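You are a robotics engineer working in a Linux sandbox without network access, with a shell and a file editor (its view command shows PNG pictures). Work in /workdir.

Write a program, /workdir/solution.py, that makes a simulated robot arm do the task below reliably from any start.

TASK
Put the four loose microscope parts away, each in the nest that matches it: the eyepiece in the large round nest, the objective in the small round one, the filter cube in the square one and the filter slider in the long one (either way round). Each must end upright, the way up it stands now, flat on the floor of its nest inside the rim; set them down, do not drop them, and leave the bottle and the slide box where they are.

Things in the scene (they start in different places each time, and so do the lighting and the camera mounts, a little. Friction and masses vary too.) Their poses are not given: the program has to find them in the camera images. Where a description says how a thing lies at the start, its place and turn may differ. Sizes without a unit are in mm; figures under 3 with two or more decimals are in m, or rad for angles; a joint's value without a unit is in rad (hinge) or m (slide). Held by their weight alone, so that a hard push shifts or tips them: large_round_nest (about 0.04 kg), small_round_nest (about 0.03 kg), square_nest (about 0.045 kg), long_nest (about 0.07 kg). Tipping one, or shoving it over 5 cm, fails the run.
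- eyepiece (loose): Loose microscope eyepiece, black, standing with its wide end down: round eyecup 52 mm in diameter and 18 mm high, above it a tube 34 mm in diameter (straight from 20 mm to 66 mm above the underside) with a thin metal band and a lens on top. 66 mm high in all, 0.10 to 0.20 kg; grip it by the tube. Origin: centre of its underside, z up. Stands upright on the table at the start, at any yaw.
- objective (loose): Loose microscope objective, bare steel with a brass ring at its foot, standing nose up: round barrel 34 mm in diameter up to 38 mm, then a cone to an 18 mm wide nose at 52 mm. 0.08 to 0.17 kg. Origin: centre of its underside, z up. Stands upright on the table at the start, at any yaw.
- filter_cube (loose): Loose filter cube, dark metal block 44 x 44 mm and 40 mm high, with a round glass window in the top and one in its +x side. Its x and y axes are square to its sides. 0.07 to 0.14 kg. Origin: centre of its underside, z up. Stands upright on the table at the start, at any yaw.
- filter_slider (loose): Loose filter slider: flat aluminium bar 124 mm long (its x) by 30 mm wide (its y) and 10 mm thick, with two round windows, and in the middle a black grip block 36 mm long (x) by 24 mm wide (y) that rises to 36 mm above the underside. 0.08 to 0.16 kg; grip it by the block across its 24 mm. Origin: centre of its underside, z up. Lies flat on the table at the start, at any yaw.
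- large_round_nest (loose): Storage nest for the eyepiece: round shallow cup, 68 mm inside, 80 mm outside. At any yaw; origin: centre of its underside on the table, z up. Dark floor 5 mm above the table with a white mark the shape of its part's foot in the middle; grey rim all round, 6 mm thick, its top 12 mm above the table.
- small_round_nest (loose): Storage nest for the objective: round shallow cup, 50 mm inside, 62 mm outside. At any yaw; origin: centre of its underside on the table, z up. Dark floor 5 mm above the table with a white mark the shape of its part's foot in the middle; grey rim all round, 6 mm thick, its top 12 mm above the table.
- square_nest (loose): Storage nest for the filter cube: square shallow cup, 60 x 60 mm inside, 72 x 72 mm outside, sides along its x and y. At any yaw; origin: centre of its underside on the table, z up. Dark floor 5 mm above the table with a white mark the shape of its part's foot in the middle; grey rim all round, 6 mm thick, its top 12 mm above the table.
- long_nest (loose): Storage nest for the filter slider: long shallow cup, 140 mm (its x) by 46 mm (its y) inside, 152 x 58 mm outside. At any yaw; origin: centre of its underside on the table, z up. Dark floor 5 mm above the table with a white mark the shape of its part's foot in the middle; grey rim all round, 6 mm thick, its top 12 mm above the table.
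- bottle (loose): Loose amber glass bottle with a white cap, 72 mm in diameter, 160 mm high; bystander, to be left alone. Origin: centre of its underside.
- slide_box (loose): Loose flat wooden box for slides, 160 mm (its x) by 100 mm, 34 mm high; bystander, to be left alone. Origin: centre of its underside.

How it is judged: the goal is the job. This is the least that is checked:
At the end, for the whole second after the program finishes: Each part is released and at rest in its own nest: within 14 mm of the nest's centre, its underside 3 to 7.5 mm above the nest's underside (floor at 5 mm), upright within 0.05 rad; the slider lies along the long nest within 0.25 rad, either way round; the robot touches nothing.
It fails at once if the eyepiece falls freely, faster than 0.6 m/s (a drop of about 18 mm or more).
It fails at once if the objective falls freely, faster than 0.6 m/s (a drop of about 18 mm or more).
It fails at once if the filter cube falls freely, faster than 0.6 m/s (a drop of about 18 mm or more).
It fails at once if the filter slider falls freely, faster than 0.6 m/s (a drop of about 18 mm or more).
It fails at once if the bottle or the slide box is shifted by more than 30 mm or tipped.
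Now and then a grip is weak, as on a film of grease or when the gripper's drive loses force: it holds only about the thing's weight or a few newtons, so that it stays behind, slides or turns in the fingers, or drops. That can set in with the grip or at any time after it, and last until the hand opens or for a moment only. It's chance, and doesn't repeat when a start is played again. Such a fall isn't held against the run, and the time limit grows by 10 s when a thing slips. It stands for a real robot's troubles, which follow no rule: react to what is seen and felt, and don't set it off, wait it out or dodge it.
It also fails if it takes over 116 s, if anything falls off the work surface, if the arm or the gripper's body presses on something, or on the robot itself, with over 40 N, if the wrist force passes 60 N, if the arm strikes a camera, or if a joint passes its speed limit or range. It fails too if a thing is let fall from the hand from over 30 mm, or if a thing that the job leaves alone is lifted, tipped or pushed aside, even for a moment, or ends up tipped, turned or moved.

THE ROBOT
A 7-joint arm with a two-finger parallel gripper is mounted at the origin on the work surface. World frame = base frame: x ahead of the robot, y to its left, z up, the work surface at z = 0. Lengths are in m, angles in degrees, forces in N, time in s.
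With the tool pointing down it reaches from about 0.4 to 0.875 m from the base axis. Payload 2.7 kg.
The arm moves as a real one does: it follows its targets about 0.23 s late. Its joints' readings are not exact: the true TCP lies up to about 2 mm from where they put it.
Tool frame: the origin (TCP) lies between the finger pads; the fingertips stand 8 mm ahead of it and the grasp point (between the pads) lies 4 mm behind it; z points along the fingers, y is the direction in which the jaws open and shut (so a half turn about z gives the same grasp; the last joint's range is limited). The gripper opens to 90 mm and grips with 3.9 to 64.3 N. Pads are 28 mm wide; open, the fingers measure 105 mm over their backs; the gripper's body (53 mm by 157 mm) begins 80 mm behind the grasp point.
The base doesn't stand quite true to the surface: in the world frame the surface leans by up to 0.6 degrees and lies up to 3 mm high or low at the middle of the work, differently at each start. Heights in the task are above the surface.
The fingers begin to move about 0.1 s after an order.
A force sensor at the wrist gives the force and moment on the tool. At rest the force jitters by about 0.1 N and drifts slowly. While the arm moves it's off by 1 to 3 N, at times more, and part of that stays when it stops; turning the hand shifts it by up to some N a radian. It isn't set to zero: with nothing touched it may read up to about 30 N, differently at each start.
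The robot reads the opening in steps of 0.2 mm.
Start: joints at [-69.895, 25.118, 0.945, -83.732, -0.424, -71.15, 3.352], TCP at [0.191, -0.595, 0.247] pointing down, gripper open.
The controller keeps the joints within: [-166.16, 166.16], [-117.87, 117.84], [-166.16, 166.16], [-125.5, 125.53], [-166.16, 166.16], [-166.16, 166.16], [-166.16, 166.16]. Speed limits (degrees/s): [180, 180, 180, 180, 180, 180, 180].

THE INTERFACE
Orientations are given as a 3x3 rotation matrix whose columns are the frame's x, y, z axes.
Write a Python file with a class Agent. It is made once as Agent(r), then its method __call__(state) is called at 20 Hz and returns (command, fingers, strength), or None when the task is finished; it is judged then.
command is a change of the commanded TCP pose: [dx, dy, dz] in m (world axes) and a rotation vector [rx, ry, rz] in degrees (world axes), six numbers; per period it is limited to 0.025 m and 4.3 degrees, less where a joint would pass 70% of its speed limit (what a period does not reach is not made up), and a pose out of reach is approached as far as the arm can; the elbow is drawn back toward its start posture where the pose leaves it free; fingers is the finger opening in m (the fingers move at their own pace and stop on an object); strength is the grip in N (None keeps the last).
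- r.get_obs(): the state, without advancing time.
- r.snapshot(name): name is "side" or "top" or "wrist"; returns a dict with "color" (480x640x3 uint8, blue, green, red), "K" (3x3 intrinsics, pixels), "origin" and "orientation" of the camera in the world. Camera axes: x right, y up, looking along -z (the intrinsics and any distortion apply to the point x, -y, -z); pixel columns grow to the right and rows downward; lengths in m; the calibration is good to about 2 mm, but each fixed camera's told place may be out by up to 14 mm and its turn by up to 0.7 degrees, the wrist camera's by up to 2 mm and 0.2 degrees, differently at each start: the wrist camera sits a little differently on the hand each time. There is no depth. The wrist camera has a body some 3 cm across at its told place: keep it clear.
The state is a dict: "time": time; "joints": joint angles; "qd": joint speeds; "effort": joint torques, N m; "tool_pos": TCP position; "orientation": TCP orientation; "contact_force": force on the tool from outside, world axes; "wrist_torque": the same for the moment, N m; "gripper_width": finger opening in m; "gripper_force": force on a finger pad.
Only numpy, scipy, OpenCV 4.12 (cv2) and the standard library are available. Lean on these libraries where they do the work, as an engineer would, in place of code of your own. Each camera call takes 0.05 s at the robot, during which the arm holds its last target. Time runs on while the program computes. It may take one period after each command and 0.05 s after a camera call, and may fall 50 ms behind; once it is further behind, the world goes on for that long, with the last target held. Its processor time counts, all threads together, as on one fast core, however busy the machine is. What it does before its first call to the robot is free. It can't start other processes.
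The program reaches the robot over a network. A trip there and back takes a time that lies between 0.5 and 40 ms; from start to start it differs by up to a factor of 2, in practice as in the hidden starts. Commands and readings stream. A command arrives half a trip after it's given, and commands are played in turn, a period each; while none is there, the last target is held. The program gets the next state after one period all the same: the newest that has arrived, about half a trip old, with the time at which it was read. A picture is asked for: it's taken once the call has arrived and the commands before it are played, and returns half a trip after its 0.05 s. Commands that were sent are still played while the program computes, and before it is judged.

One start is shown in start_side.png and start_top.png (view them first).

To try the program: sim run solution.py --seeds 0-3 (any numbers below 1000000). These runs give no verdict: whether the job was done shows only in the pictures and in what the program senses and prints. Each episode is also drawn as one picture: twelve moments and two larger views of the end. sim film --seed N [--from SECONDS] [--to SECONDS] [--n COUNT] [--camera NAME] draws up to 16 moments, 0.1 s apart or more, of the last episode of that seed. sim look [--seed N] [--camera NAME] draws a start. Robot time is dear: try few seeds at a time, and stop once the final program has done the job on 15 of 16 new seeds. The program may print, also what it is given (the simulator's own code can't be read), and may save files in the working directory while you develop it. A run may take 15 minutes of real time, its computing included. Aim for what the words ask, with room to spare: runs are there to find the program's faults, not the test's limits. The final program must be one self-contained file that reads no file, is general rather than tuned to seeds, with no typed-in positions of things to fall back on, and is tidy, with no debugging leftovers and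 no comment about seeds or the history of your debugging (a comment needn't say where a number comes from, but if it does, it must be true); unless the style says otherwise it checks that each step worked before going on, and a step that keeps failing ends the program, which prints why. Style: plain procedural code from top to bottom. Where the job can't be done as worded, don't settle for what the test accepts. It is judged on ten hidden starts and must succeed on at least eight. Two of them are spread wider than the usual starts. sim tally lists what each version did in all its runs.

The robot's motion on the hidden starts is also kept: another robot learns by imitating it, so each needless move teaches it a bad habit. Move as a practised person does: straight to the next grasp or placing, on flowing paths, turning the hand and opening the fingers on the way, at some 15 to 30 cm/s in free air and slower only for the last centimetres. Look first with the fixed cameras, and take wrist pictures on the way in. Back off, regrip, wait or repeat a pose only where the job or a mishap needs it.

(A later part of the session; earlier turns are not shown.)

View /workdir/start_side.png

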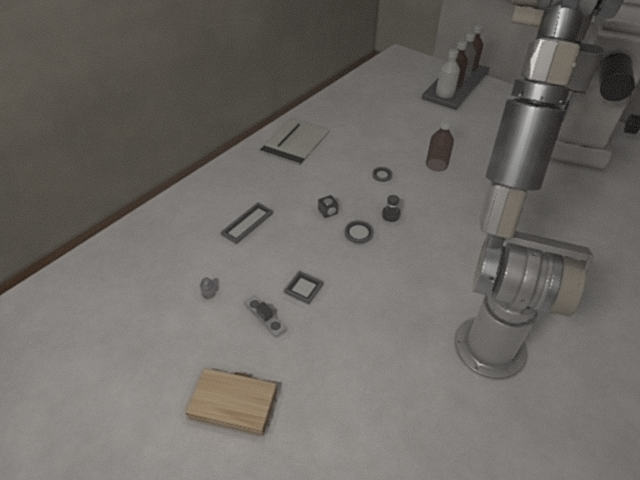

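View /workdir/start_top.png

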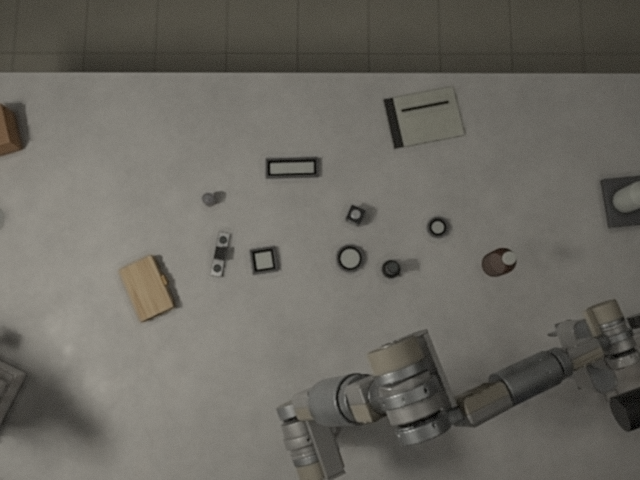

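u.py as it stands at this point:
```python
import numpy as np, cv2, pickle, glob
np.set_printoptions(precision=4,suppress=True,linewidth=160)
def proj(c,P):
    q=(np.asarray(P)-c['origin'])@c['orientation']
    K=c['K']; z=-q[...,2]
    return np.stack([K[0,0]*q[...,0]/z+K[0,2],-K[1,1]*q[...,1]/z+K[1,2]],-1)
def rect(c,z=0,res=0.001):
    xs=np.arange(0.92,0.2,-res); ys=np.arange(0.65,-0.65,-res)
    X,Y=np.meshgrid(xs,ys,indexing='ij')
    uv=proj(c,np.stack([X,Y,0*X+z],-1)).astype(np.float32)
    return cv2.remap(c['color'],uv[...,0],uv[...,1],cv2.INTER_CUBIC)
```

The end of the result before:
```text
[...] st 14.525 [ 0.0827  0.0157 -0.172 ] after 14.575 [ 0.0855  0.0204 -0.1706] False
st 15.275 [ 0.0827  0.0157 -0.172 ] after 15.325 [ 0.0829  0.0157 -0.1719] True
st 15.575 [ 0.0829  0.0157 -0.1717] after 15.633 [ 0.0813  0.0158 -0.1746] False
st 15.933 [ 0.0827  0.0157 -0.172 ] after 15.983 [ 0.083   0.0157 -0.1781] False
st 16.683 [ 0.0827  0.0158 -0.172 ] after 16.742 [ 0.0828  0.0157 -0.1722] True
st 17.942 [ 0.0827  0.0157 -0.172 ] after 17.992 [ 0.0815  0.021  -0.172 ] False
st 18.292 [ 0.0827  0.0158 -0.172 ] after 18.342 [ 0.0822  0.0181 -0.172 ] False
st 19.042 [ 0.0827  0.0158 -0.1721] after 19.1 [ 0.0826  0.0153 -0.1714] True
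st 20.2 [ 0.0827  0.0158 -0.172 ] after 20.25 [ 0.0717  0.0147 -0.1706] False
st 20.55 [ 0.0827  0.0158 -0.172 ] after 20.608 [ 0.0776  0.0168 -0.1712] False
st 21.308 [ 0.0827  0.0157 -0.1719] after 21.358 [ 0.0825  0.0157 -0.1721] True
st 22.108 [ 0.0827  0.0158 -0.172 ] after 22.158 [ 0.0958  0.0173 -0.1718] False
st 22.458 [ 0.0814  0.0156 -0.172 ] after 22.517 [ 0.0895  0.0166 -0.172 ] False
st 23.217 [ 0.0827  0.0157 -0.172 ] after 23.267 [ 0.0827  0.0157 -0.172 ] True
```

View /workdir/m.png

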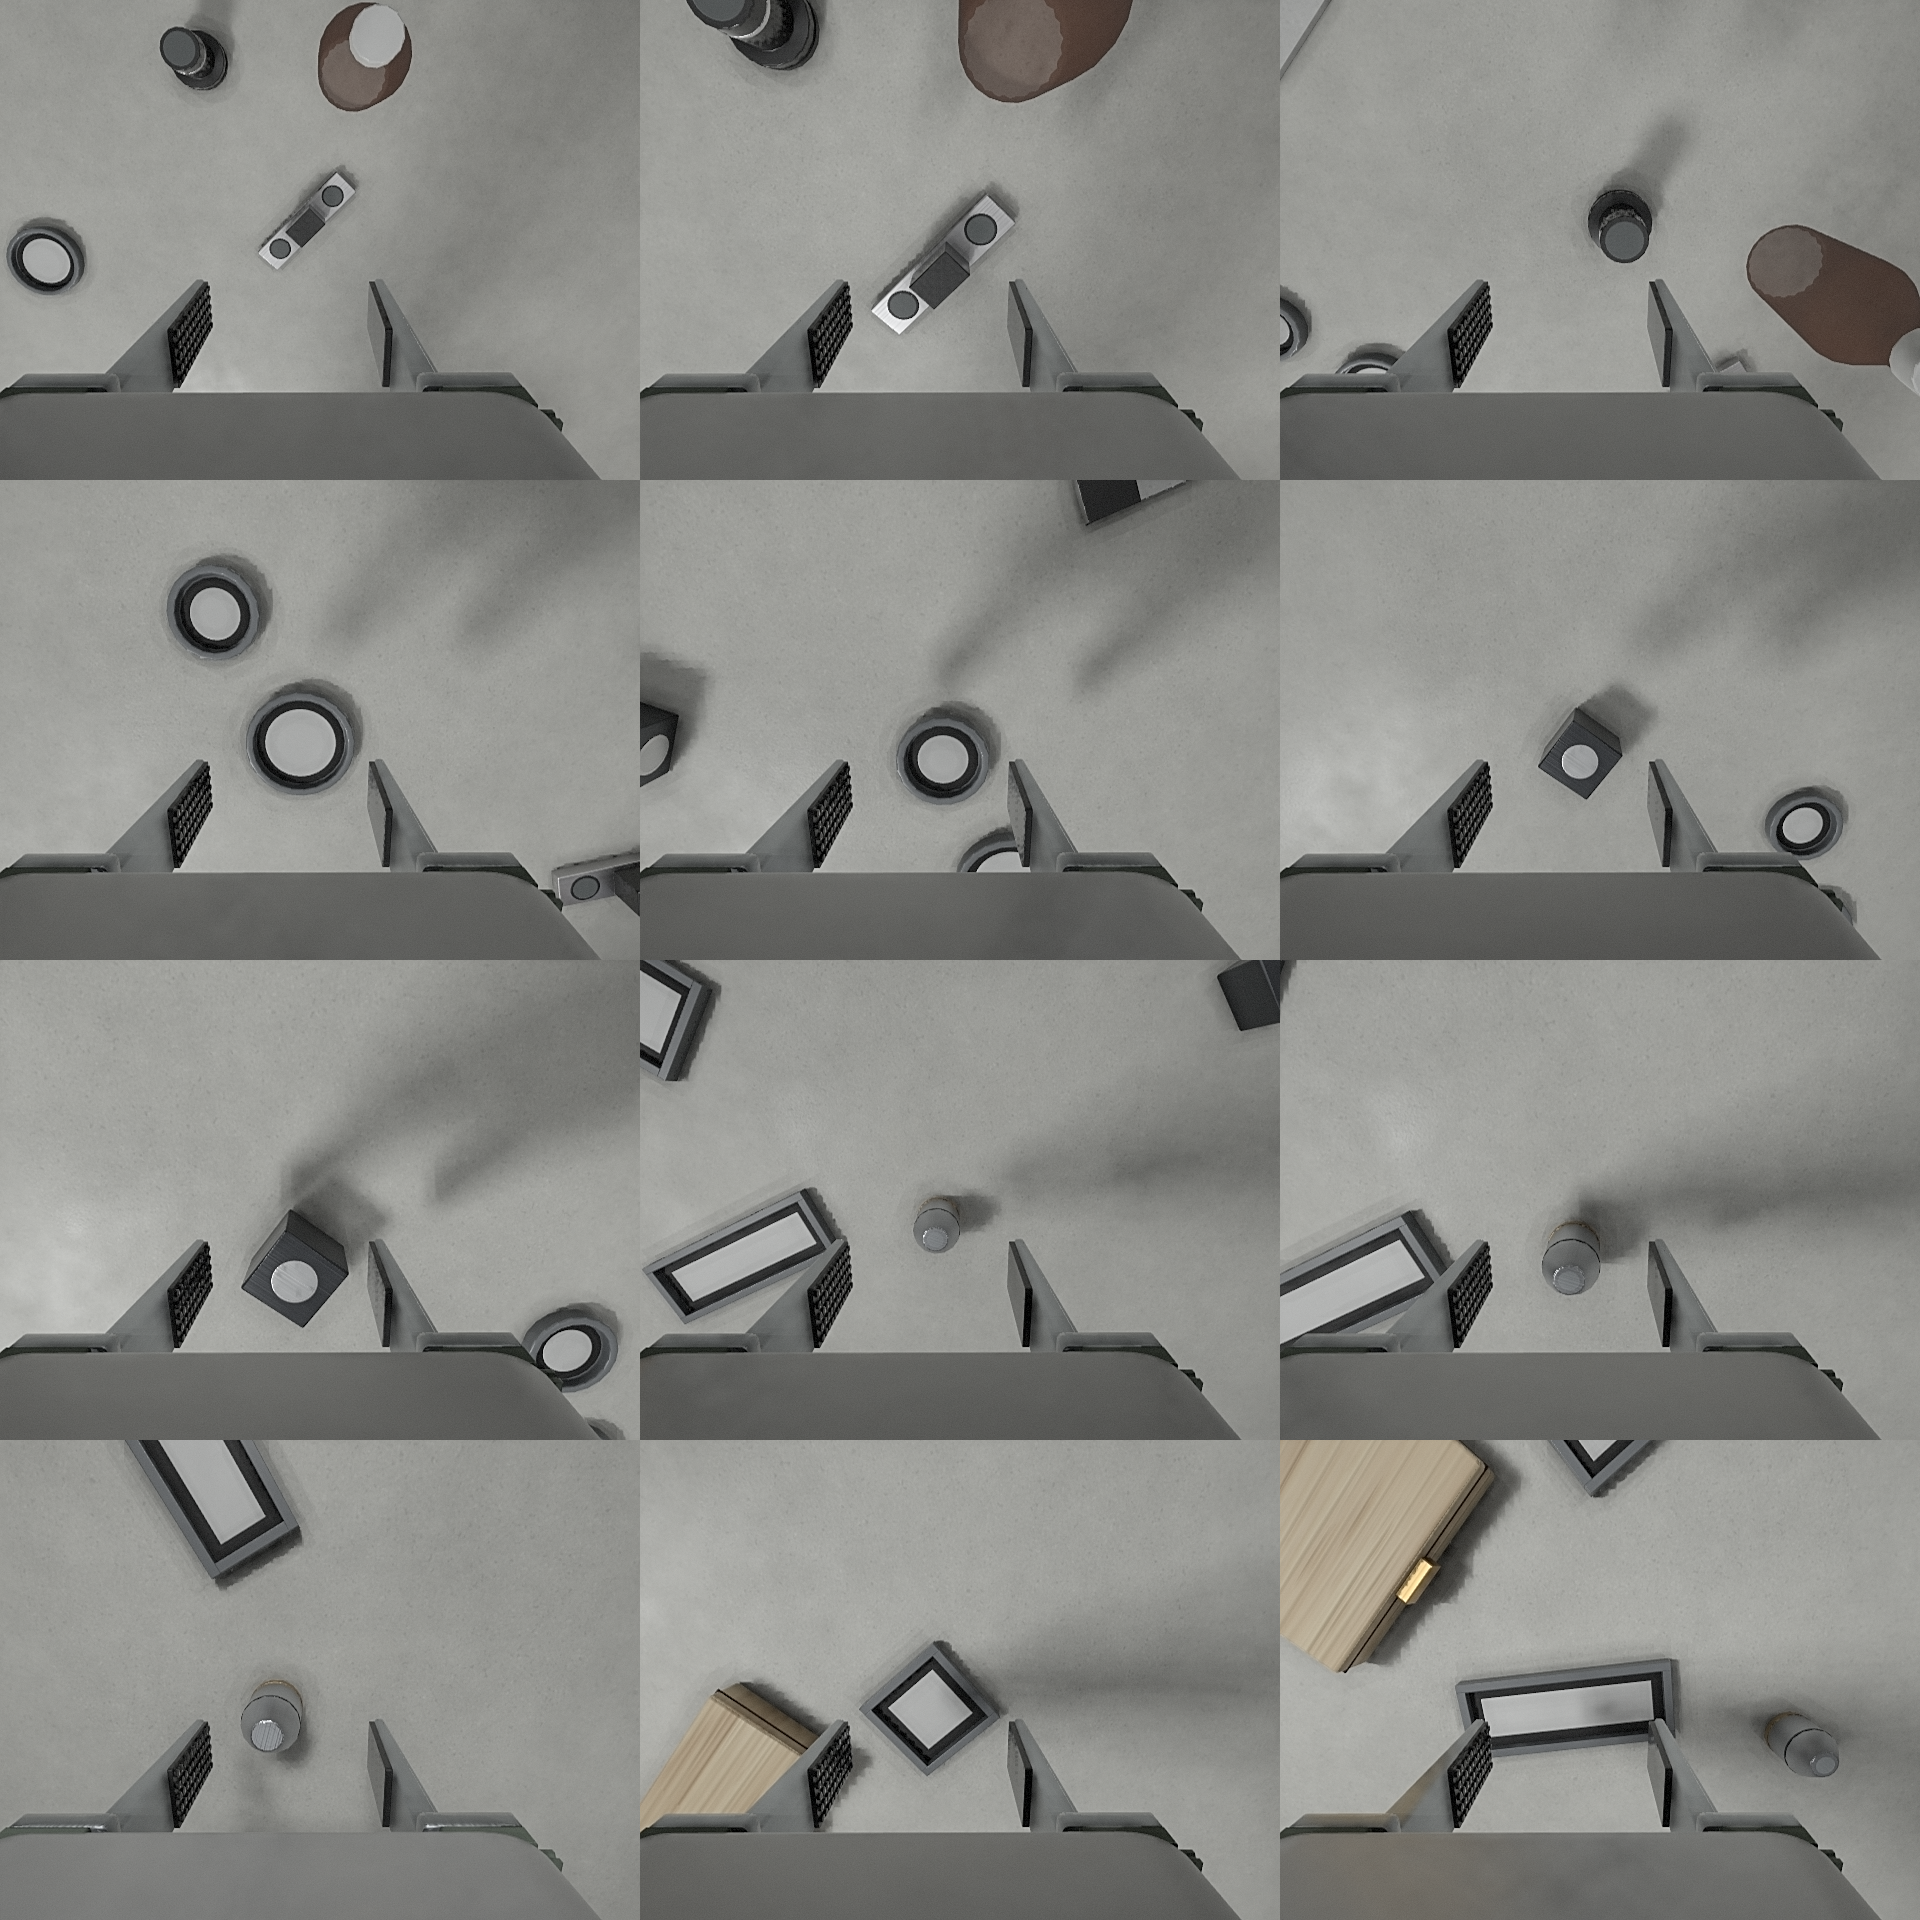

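```bash
cd /workdir; python3 -c "
from u import *
log,pics=pickle.load(open('data/survey0.pkl','rb'))
def cr(i,u,v): return cv2.resize(pics[i]['color'][v-80:v+80,u-80:u+80],None,fx=3,fy=3,interpolation=cv2.INTER_CUBIC)
a=[cr(5,303,265),cr(8,340,225),cr(11,300,255),cr(20,295,305)]
b=[cr(26,290,295),cr(29,272,275),cr(32,290,268),cr(5,130,80)]
c=[cv2.resize(pics[i]['color'],(640,480)) for i in (9,21,22)]
cv2.imwrite('m.png',np.vstack([np.hstack(a),np.hstack(b),np.hstack(c)]))
"
```

View /workdir/m.png

View /workdir/pics/film_10_0.png

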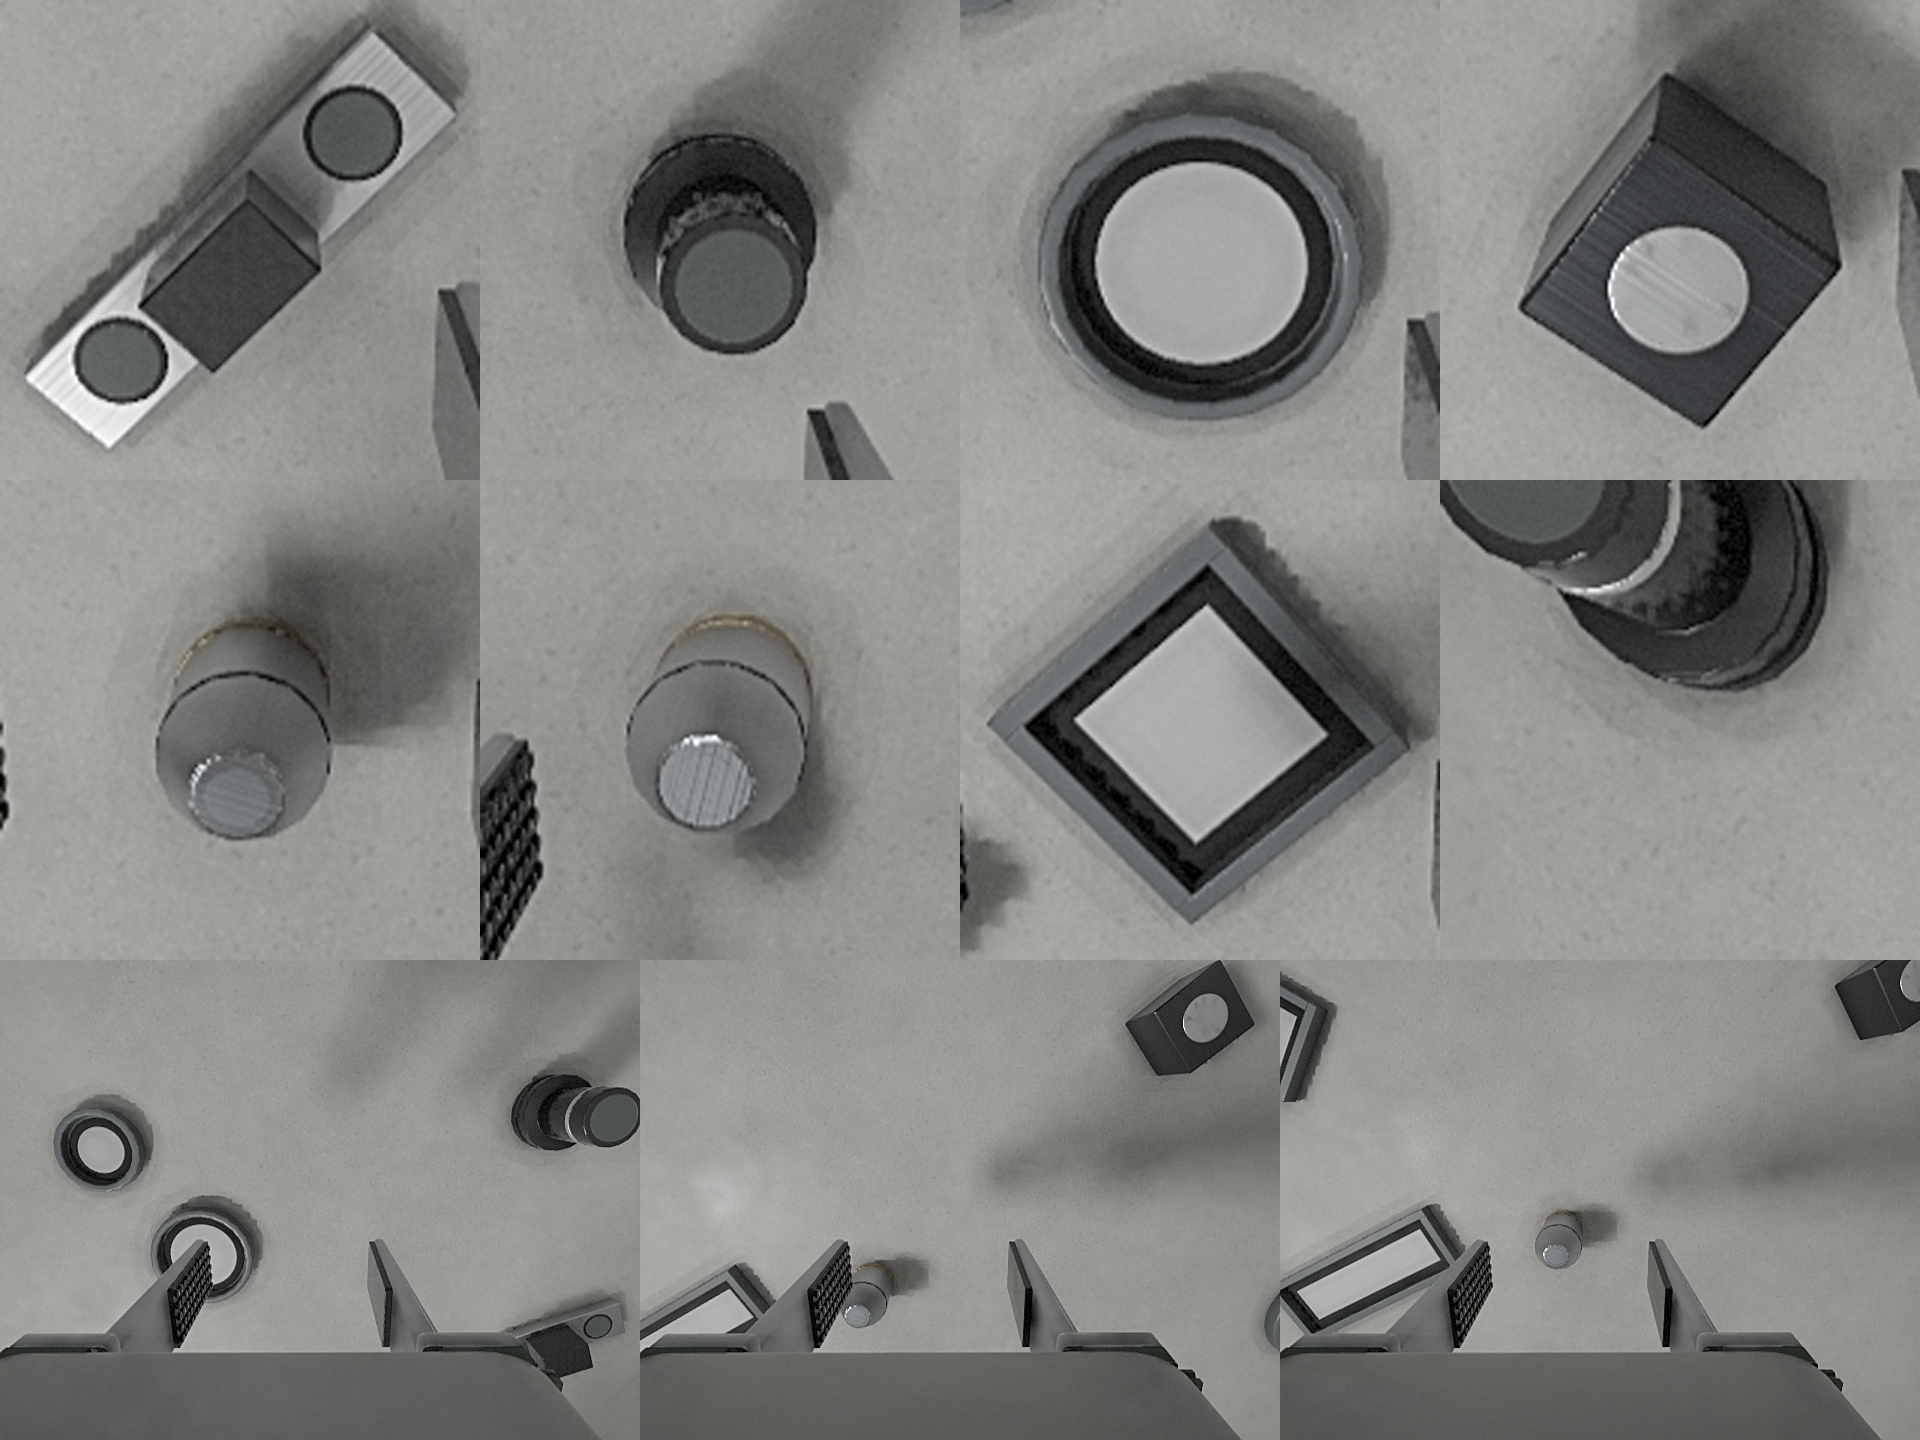

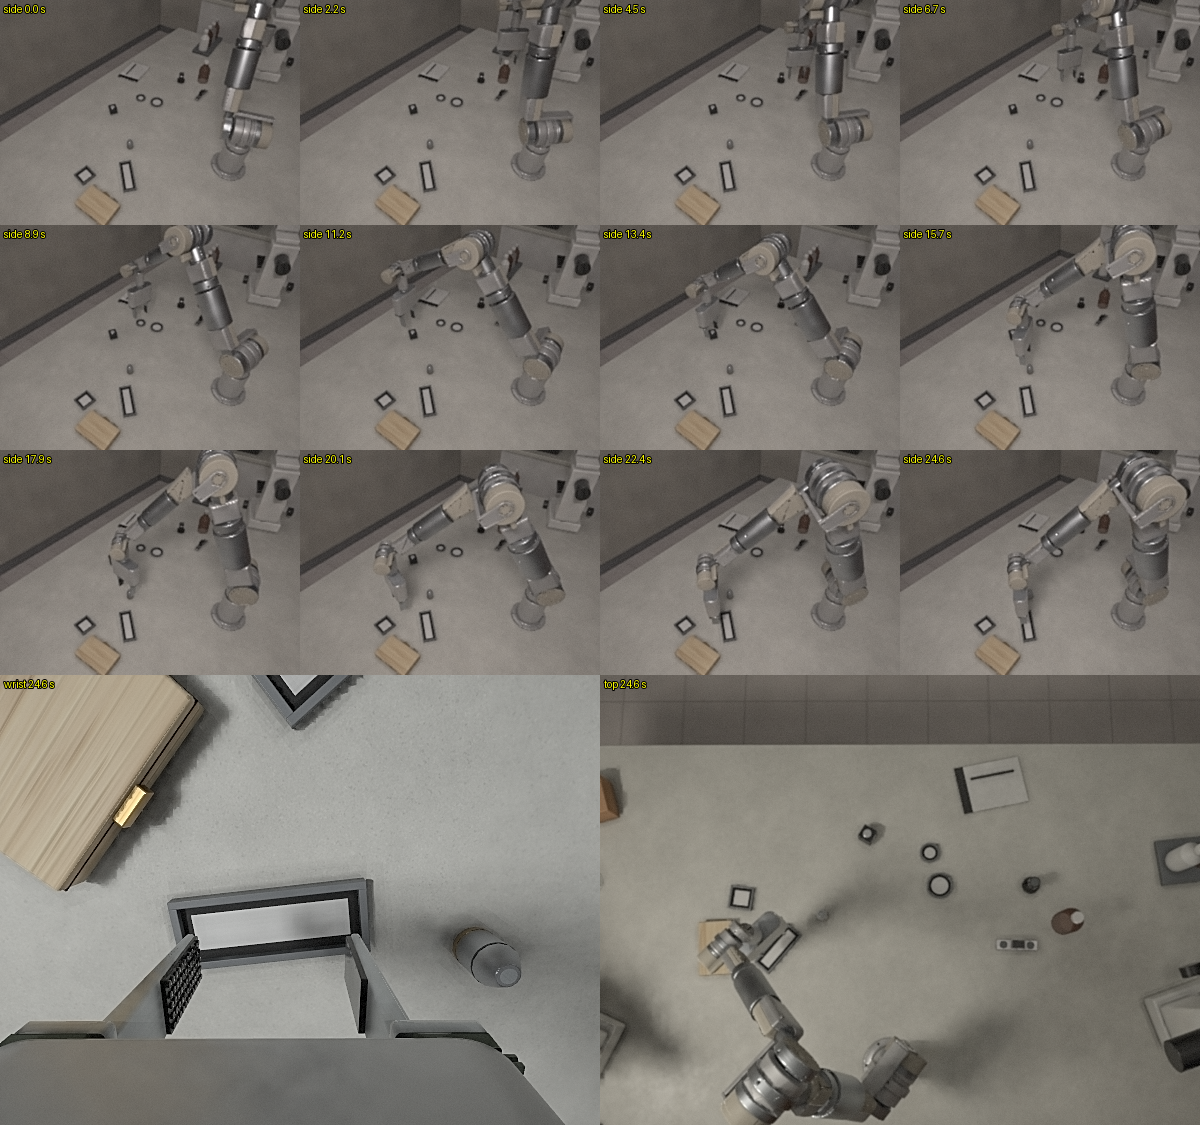

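```bash
cd /workdir; python3 -c "
from u import *
log,pics=pickle.load(open('data/survey0.pkl','rb'))
for p in pics:
  if p['still']:
    s=p['st'];R=s['orientation'];P=s['tool_pos']
    print(P,round(np.degrees(np.arctan2(R[1,0],R[0,0])-np.arctan2(P[1],P[0]))),s['joints'].round(),R[:,2],s['contact_force'].round(1))
t=np.array([l[0]['time'] for l in log]);c=np.array([l[1] for l in log]);m=np.array([l[0]['tool_pos'] for l in log])
from scipy.optimize import least_squares
from scipy.signal import lfilter
T=np.arange(0,t[-1],.005); C=c[np.searchsorted(t,T+1e-6)-1]
def sim(x):
    y=C-C[0]
    for tau in x[1:]:
        a=np.exp(-.005/tau); y=lfilter([1-a],[1,-a],y,axis=0)
    return np.stack([np.interp(t-x[0],T,y[:,i]) for i in range(3)],1)+C[0]
r=least_squares(lambda x:(sim(x)-m).ravel(),[.08,.05,.08]); print(r.x,np.std(r.fun),np.abs(r.fun).max())
"
cat > vis.py <<'E'
from types import SimpleNamespace

import cv2
import numpy as np
from scipy.spatial.transform import Rotation

cv2.setNumThreads(1)

# ---------------------------------------------------------------- shapes


def disc(diameter, x=0.0):
    angles = np.linspace(0, 2 * np.pi, 32, endpoint=False)
    return np.c_[x + diameter / 2 * np.cos(angles), diameter / 2 * np.sin(angles)]


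def rectangle(length, width):
    return np.array([[1, 1], [-1, 1], [-1, -1], [1, -1]]) * [length / 2, width / 2]


def solid(outline, z0, z1, shade, top_outline=None):
    """A convex piece, given in mm. Its shade is its brightness (or BGR) relative to the table."""
    top_outline = outline if top_outline is None else top_outline
    low = np.c_[outline, np.full(len(outline), z0)] / 1000
    high = np.c_[top_outline, np.full(len(outline), z1)] / 1000
    return SimpleNamespace(low=low, high=high, corners=np.r_[low, high], flat=z0 == z1,
                           shade=np.broadcast_to(shade, 3).tolist())


def nest_shape(outside, inside, mark):
    return [solid(outside, 0, 12, 0.58), solid(inside, 12, 12, 0.2), solid(mark, 5, 5, 1.2)]


# Pieces are listed so that, seen from above, the later ones cover the earlier ones.
SHAPES = {
    "long nest": nest_shape(rectangle(152, 58), rectangle(140, 46), rectangle(124, 30)),
    "square nest": nest_shape(rectangle(72, 72), rectangle(60, 60), rectangle(44, 44)),
    "large round nest": nest_shape(disc(80), disc(68), disc(52)),
    "small round nest": nest_shape(disc(62), disc(50), disc(34)),
    "slide box": [solid(rectangle(160, 100), 0, 34, (0.7, 1.0, 1.2))],
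    "bottle": [solid(disc(72), 0, 110, (0.3, 0.35, 0.55)),
               solid(disc(72), 110, 138, (0.3, 0.35, 0.55), disc(32)),
               solid(disc(36), 140, 160, 1.15)],
    "filter slider": [solid(rectangle(124, 30), 0, 10, 0.95), solid(disc(22, 40), 10, 10, 0.42),
                      solid(disc(22, -40), 10, 10, 0.42), solid(rectangle(36, 24), 10, 36, 0.27)],
    "filter cube": [solid(rectangle(44, 44), 0, 40, 0.28), solid(disc(26), 40, 40, 1.0)],
    "eyepiece": [solid(disc(52), 0, 18, 0.25), solid(disc(34), 18, 66, 0.28), solid(disc(26), 66, 66, 0.48)],
    "objective": [solid(disc(34), 0, 38, 0.65), solid(disc(34), 38, 52, 0.68, disc(18))],
}
# The turn after which a thing looks the same again; the things not listed are round.
SYMMETRY = {"long nest": np.pi, "square nest": np.pi / 2, "slide box": np.pi,
            "filter slider": np.pi, "filter cube": np.pi / 2}


def turn_z(angle):
    return Rotation.from_rotvec([0, 0, angle]).as_matrix()


def yaw_of(rot):
    return np.arctan2(rot[1, 0], rot[0, 0])


def project(picture, points):
    local = (points - picture["origin"]) @ picture["orientation"]
    K = picture["K"]
    depth = np.maximum(-local[..., 2], 0.01)
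    return np.stack([K[0, 2] + K[0, 0] * local[..., 0] / depth, K[1, 2] - K[1, 1] * local[..., 1] / depth], -1)


def fill_hull(image, pixels, value, line=cv2.LINE_8):
    hull = cv2.convexHull(np.round(pixels * 16).astype(np.int32))
    cv2.fillConvexPoly(image, hull, value, line, 4)


# ---------------------------------------------------------------- fixed cameras
CELL = 0.003
MAP_ORIGIN = np.array([0.0, -0.864])
MAP_SHAPE = (336, 576)
TILE = 48
MAP_XY = MAP_ORIGIN + CELL * np.moveaxis(np.indices(MAP_SHAPE), 0, -1)


def table_map(picture):
    """The picture laid out on the table plane and divided by the local brightness of the table."""
    pixels = project(picture, np.dstack([MAP_XY, np.zeros(MAP_SHAPE)])).astype(np.float32)
    flat = cv2.remap(picture["color"], pixels, None, cv2.INTER_LINEAR, borderMode=cv2.BORDER_REPLICATE)
    table = cv2.resize(cv2.medianBlur(flat[::2, ::2], 41), MAP_SHAPE[::-1])
    return flat.astype(np.float32) / np.maximum(table, 1)


def template(name, picture, xy, yaw):
    """How a thing standing at xy looks in the table map, and where its origin lies in that image."""
    eye = picture["origin"]
    pieces = []
    for piece in SHAPES[name]:
        points = piece.corners @ turn_z(yaw).T + [*xy, 0]
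        on_table = eye[:2] + (points[:, :2] - eye[:2]) * eye[2] / (eye[2] - points[:, 2:])
        pieces.append((on_table - xy) / CELL)
    low = np.floor(np.vstack(pieces).min(0)).astype(int) - 3
    size = np.ceil(np.vstack(pieces).max(0)).astype(int) + 4 - low
    image = np.ones((*size * 3, 3), np.float32)
    for piece, cells in zip(SHAPES[name], pieces):
        fill_hull(image, (cells - low)[:, ::-1] * 3 + 1, piece.shade)
    return cv2.GaussianBlur(image, (0, 0), 2)[1::3, 1::3], -low
E
```

```text
[ 0.3589 -0.3897  0.2411] 0 [ -48.   14.    5. -100.   -2.  -66.    5.] [-0.0005 -0.0025 -1.    ] [  2.7   7.8 -12.8]
[ 0.3601 -0.3904  0.1011] 0 [ -45.   24.    1. -108.   -1.  -48.    4.] [ 0.0013 -0.0016 -1.    ] [  2.8   7.6 -12.9]
[ 0.5421 -0.3984  0.1409] 0 [-37.  34.   6. -84.  -4. -62.   5.] [ 0.0019 -0.0011 -1.    ] [  2.5   7.4 -12.7]
[ 0.544  -0.1542  0.1013] 0 [ -16.   27.    5. -103.   -3.  -50.    6.] [ 0.0011 -0.0012 -1.    ] [  1.4   7.3 -12.6]
[ 0.6492 -0.1217  0.0711] 0 [-12.  37.   6. -89.  -4. -53.   6.] [ 0.0028  0.0002 -1.    ] [  0.9   6.8 -12.5]
[0.7092 0.0718 0.1209] 0 [  3.  39.   8. -78.  -6. -63.   7.] [ 0.0019 -0.0004 -1.    ] [  0.7   5.6 -13.1]
[0.7086 0.0715 0.0607] 0 [  5.  43.   6. -80.  -5. -57.   6.] [ 0.0011 -0.     -1.    ] [  0.6   5.9 -12.9]
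[0.4563 0.2081 0.1308] 0 [  26.   19.    3. -111.   -1.  -50.    5.] [ 0.0016  0.0007 -1.    ] [  0.6   4.9 -12.8]
[0.4564 0.2082 0.0707] 0 [  28.   24.    0. -113.   -0.  -43.    4.] [ 0.0007  0.0002 -1.    ] [  0.2   5.2 -12.7]
[0.4555 0.2076 0.0701] 86 [  19.   23.   11. -115.   -6.  -43.  -76.] [-0.0019  0.0005 -1.    ] [  2.6   1.7 -12.7]
[0.5135 0.4593 0.1013] 0 [ 46.  39.  -2. -81.   2. -59.   2.] [ 0.0019  0.0014 -1.    ] [  0.3   4.3 -12.9]
[0.3581 0.3407 0.1008] 0 [  51.   22.   -5. -112.    2.  -46.    1.] [ 0.0013  0.0009 -1.    ] [  0.6   4.2 -12.7]
[0.0933 0.0623 0.104 ] 0.0015261696907985151 0.005376772313470418
```

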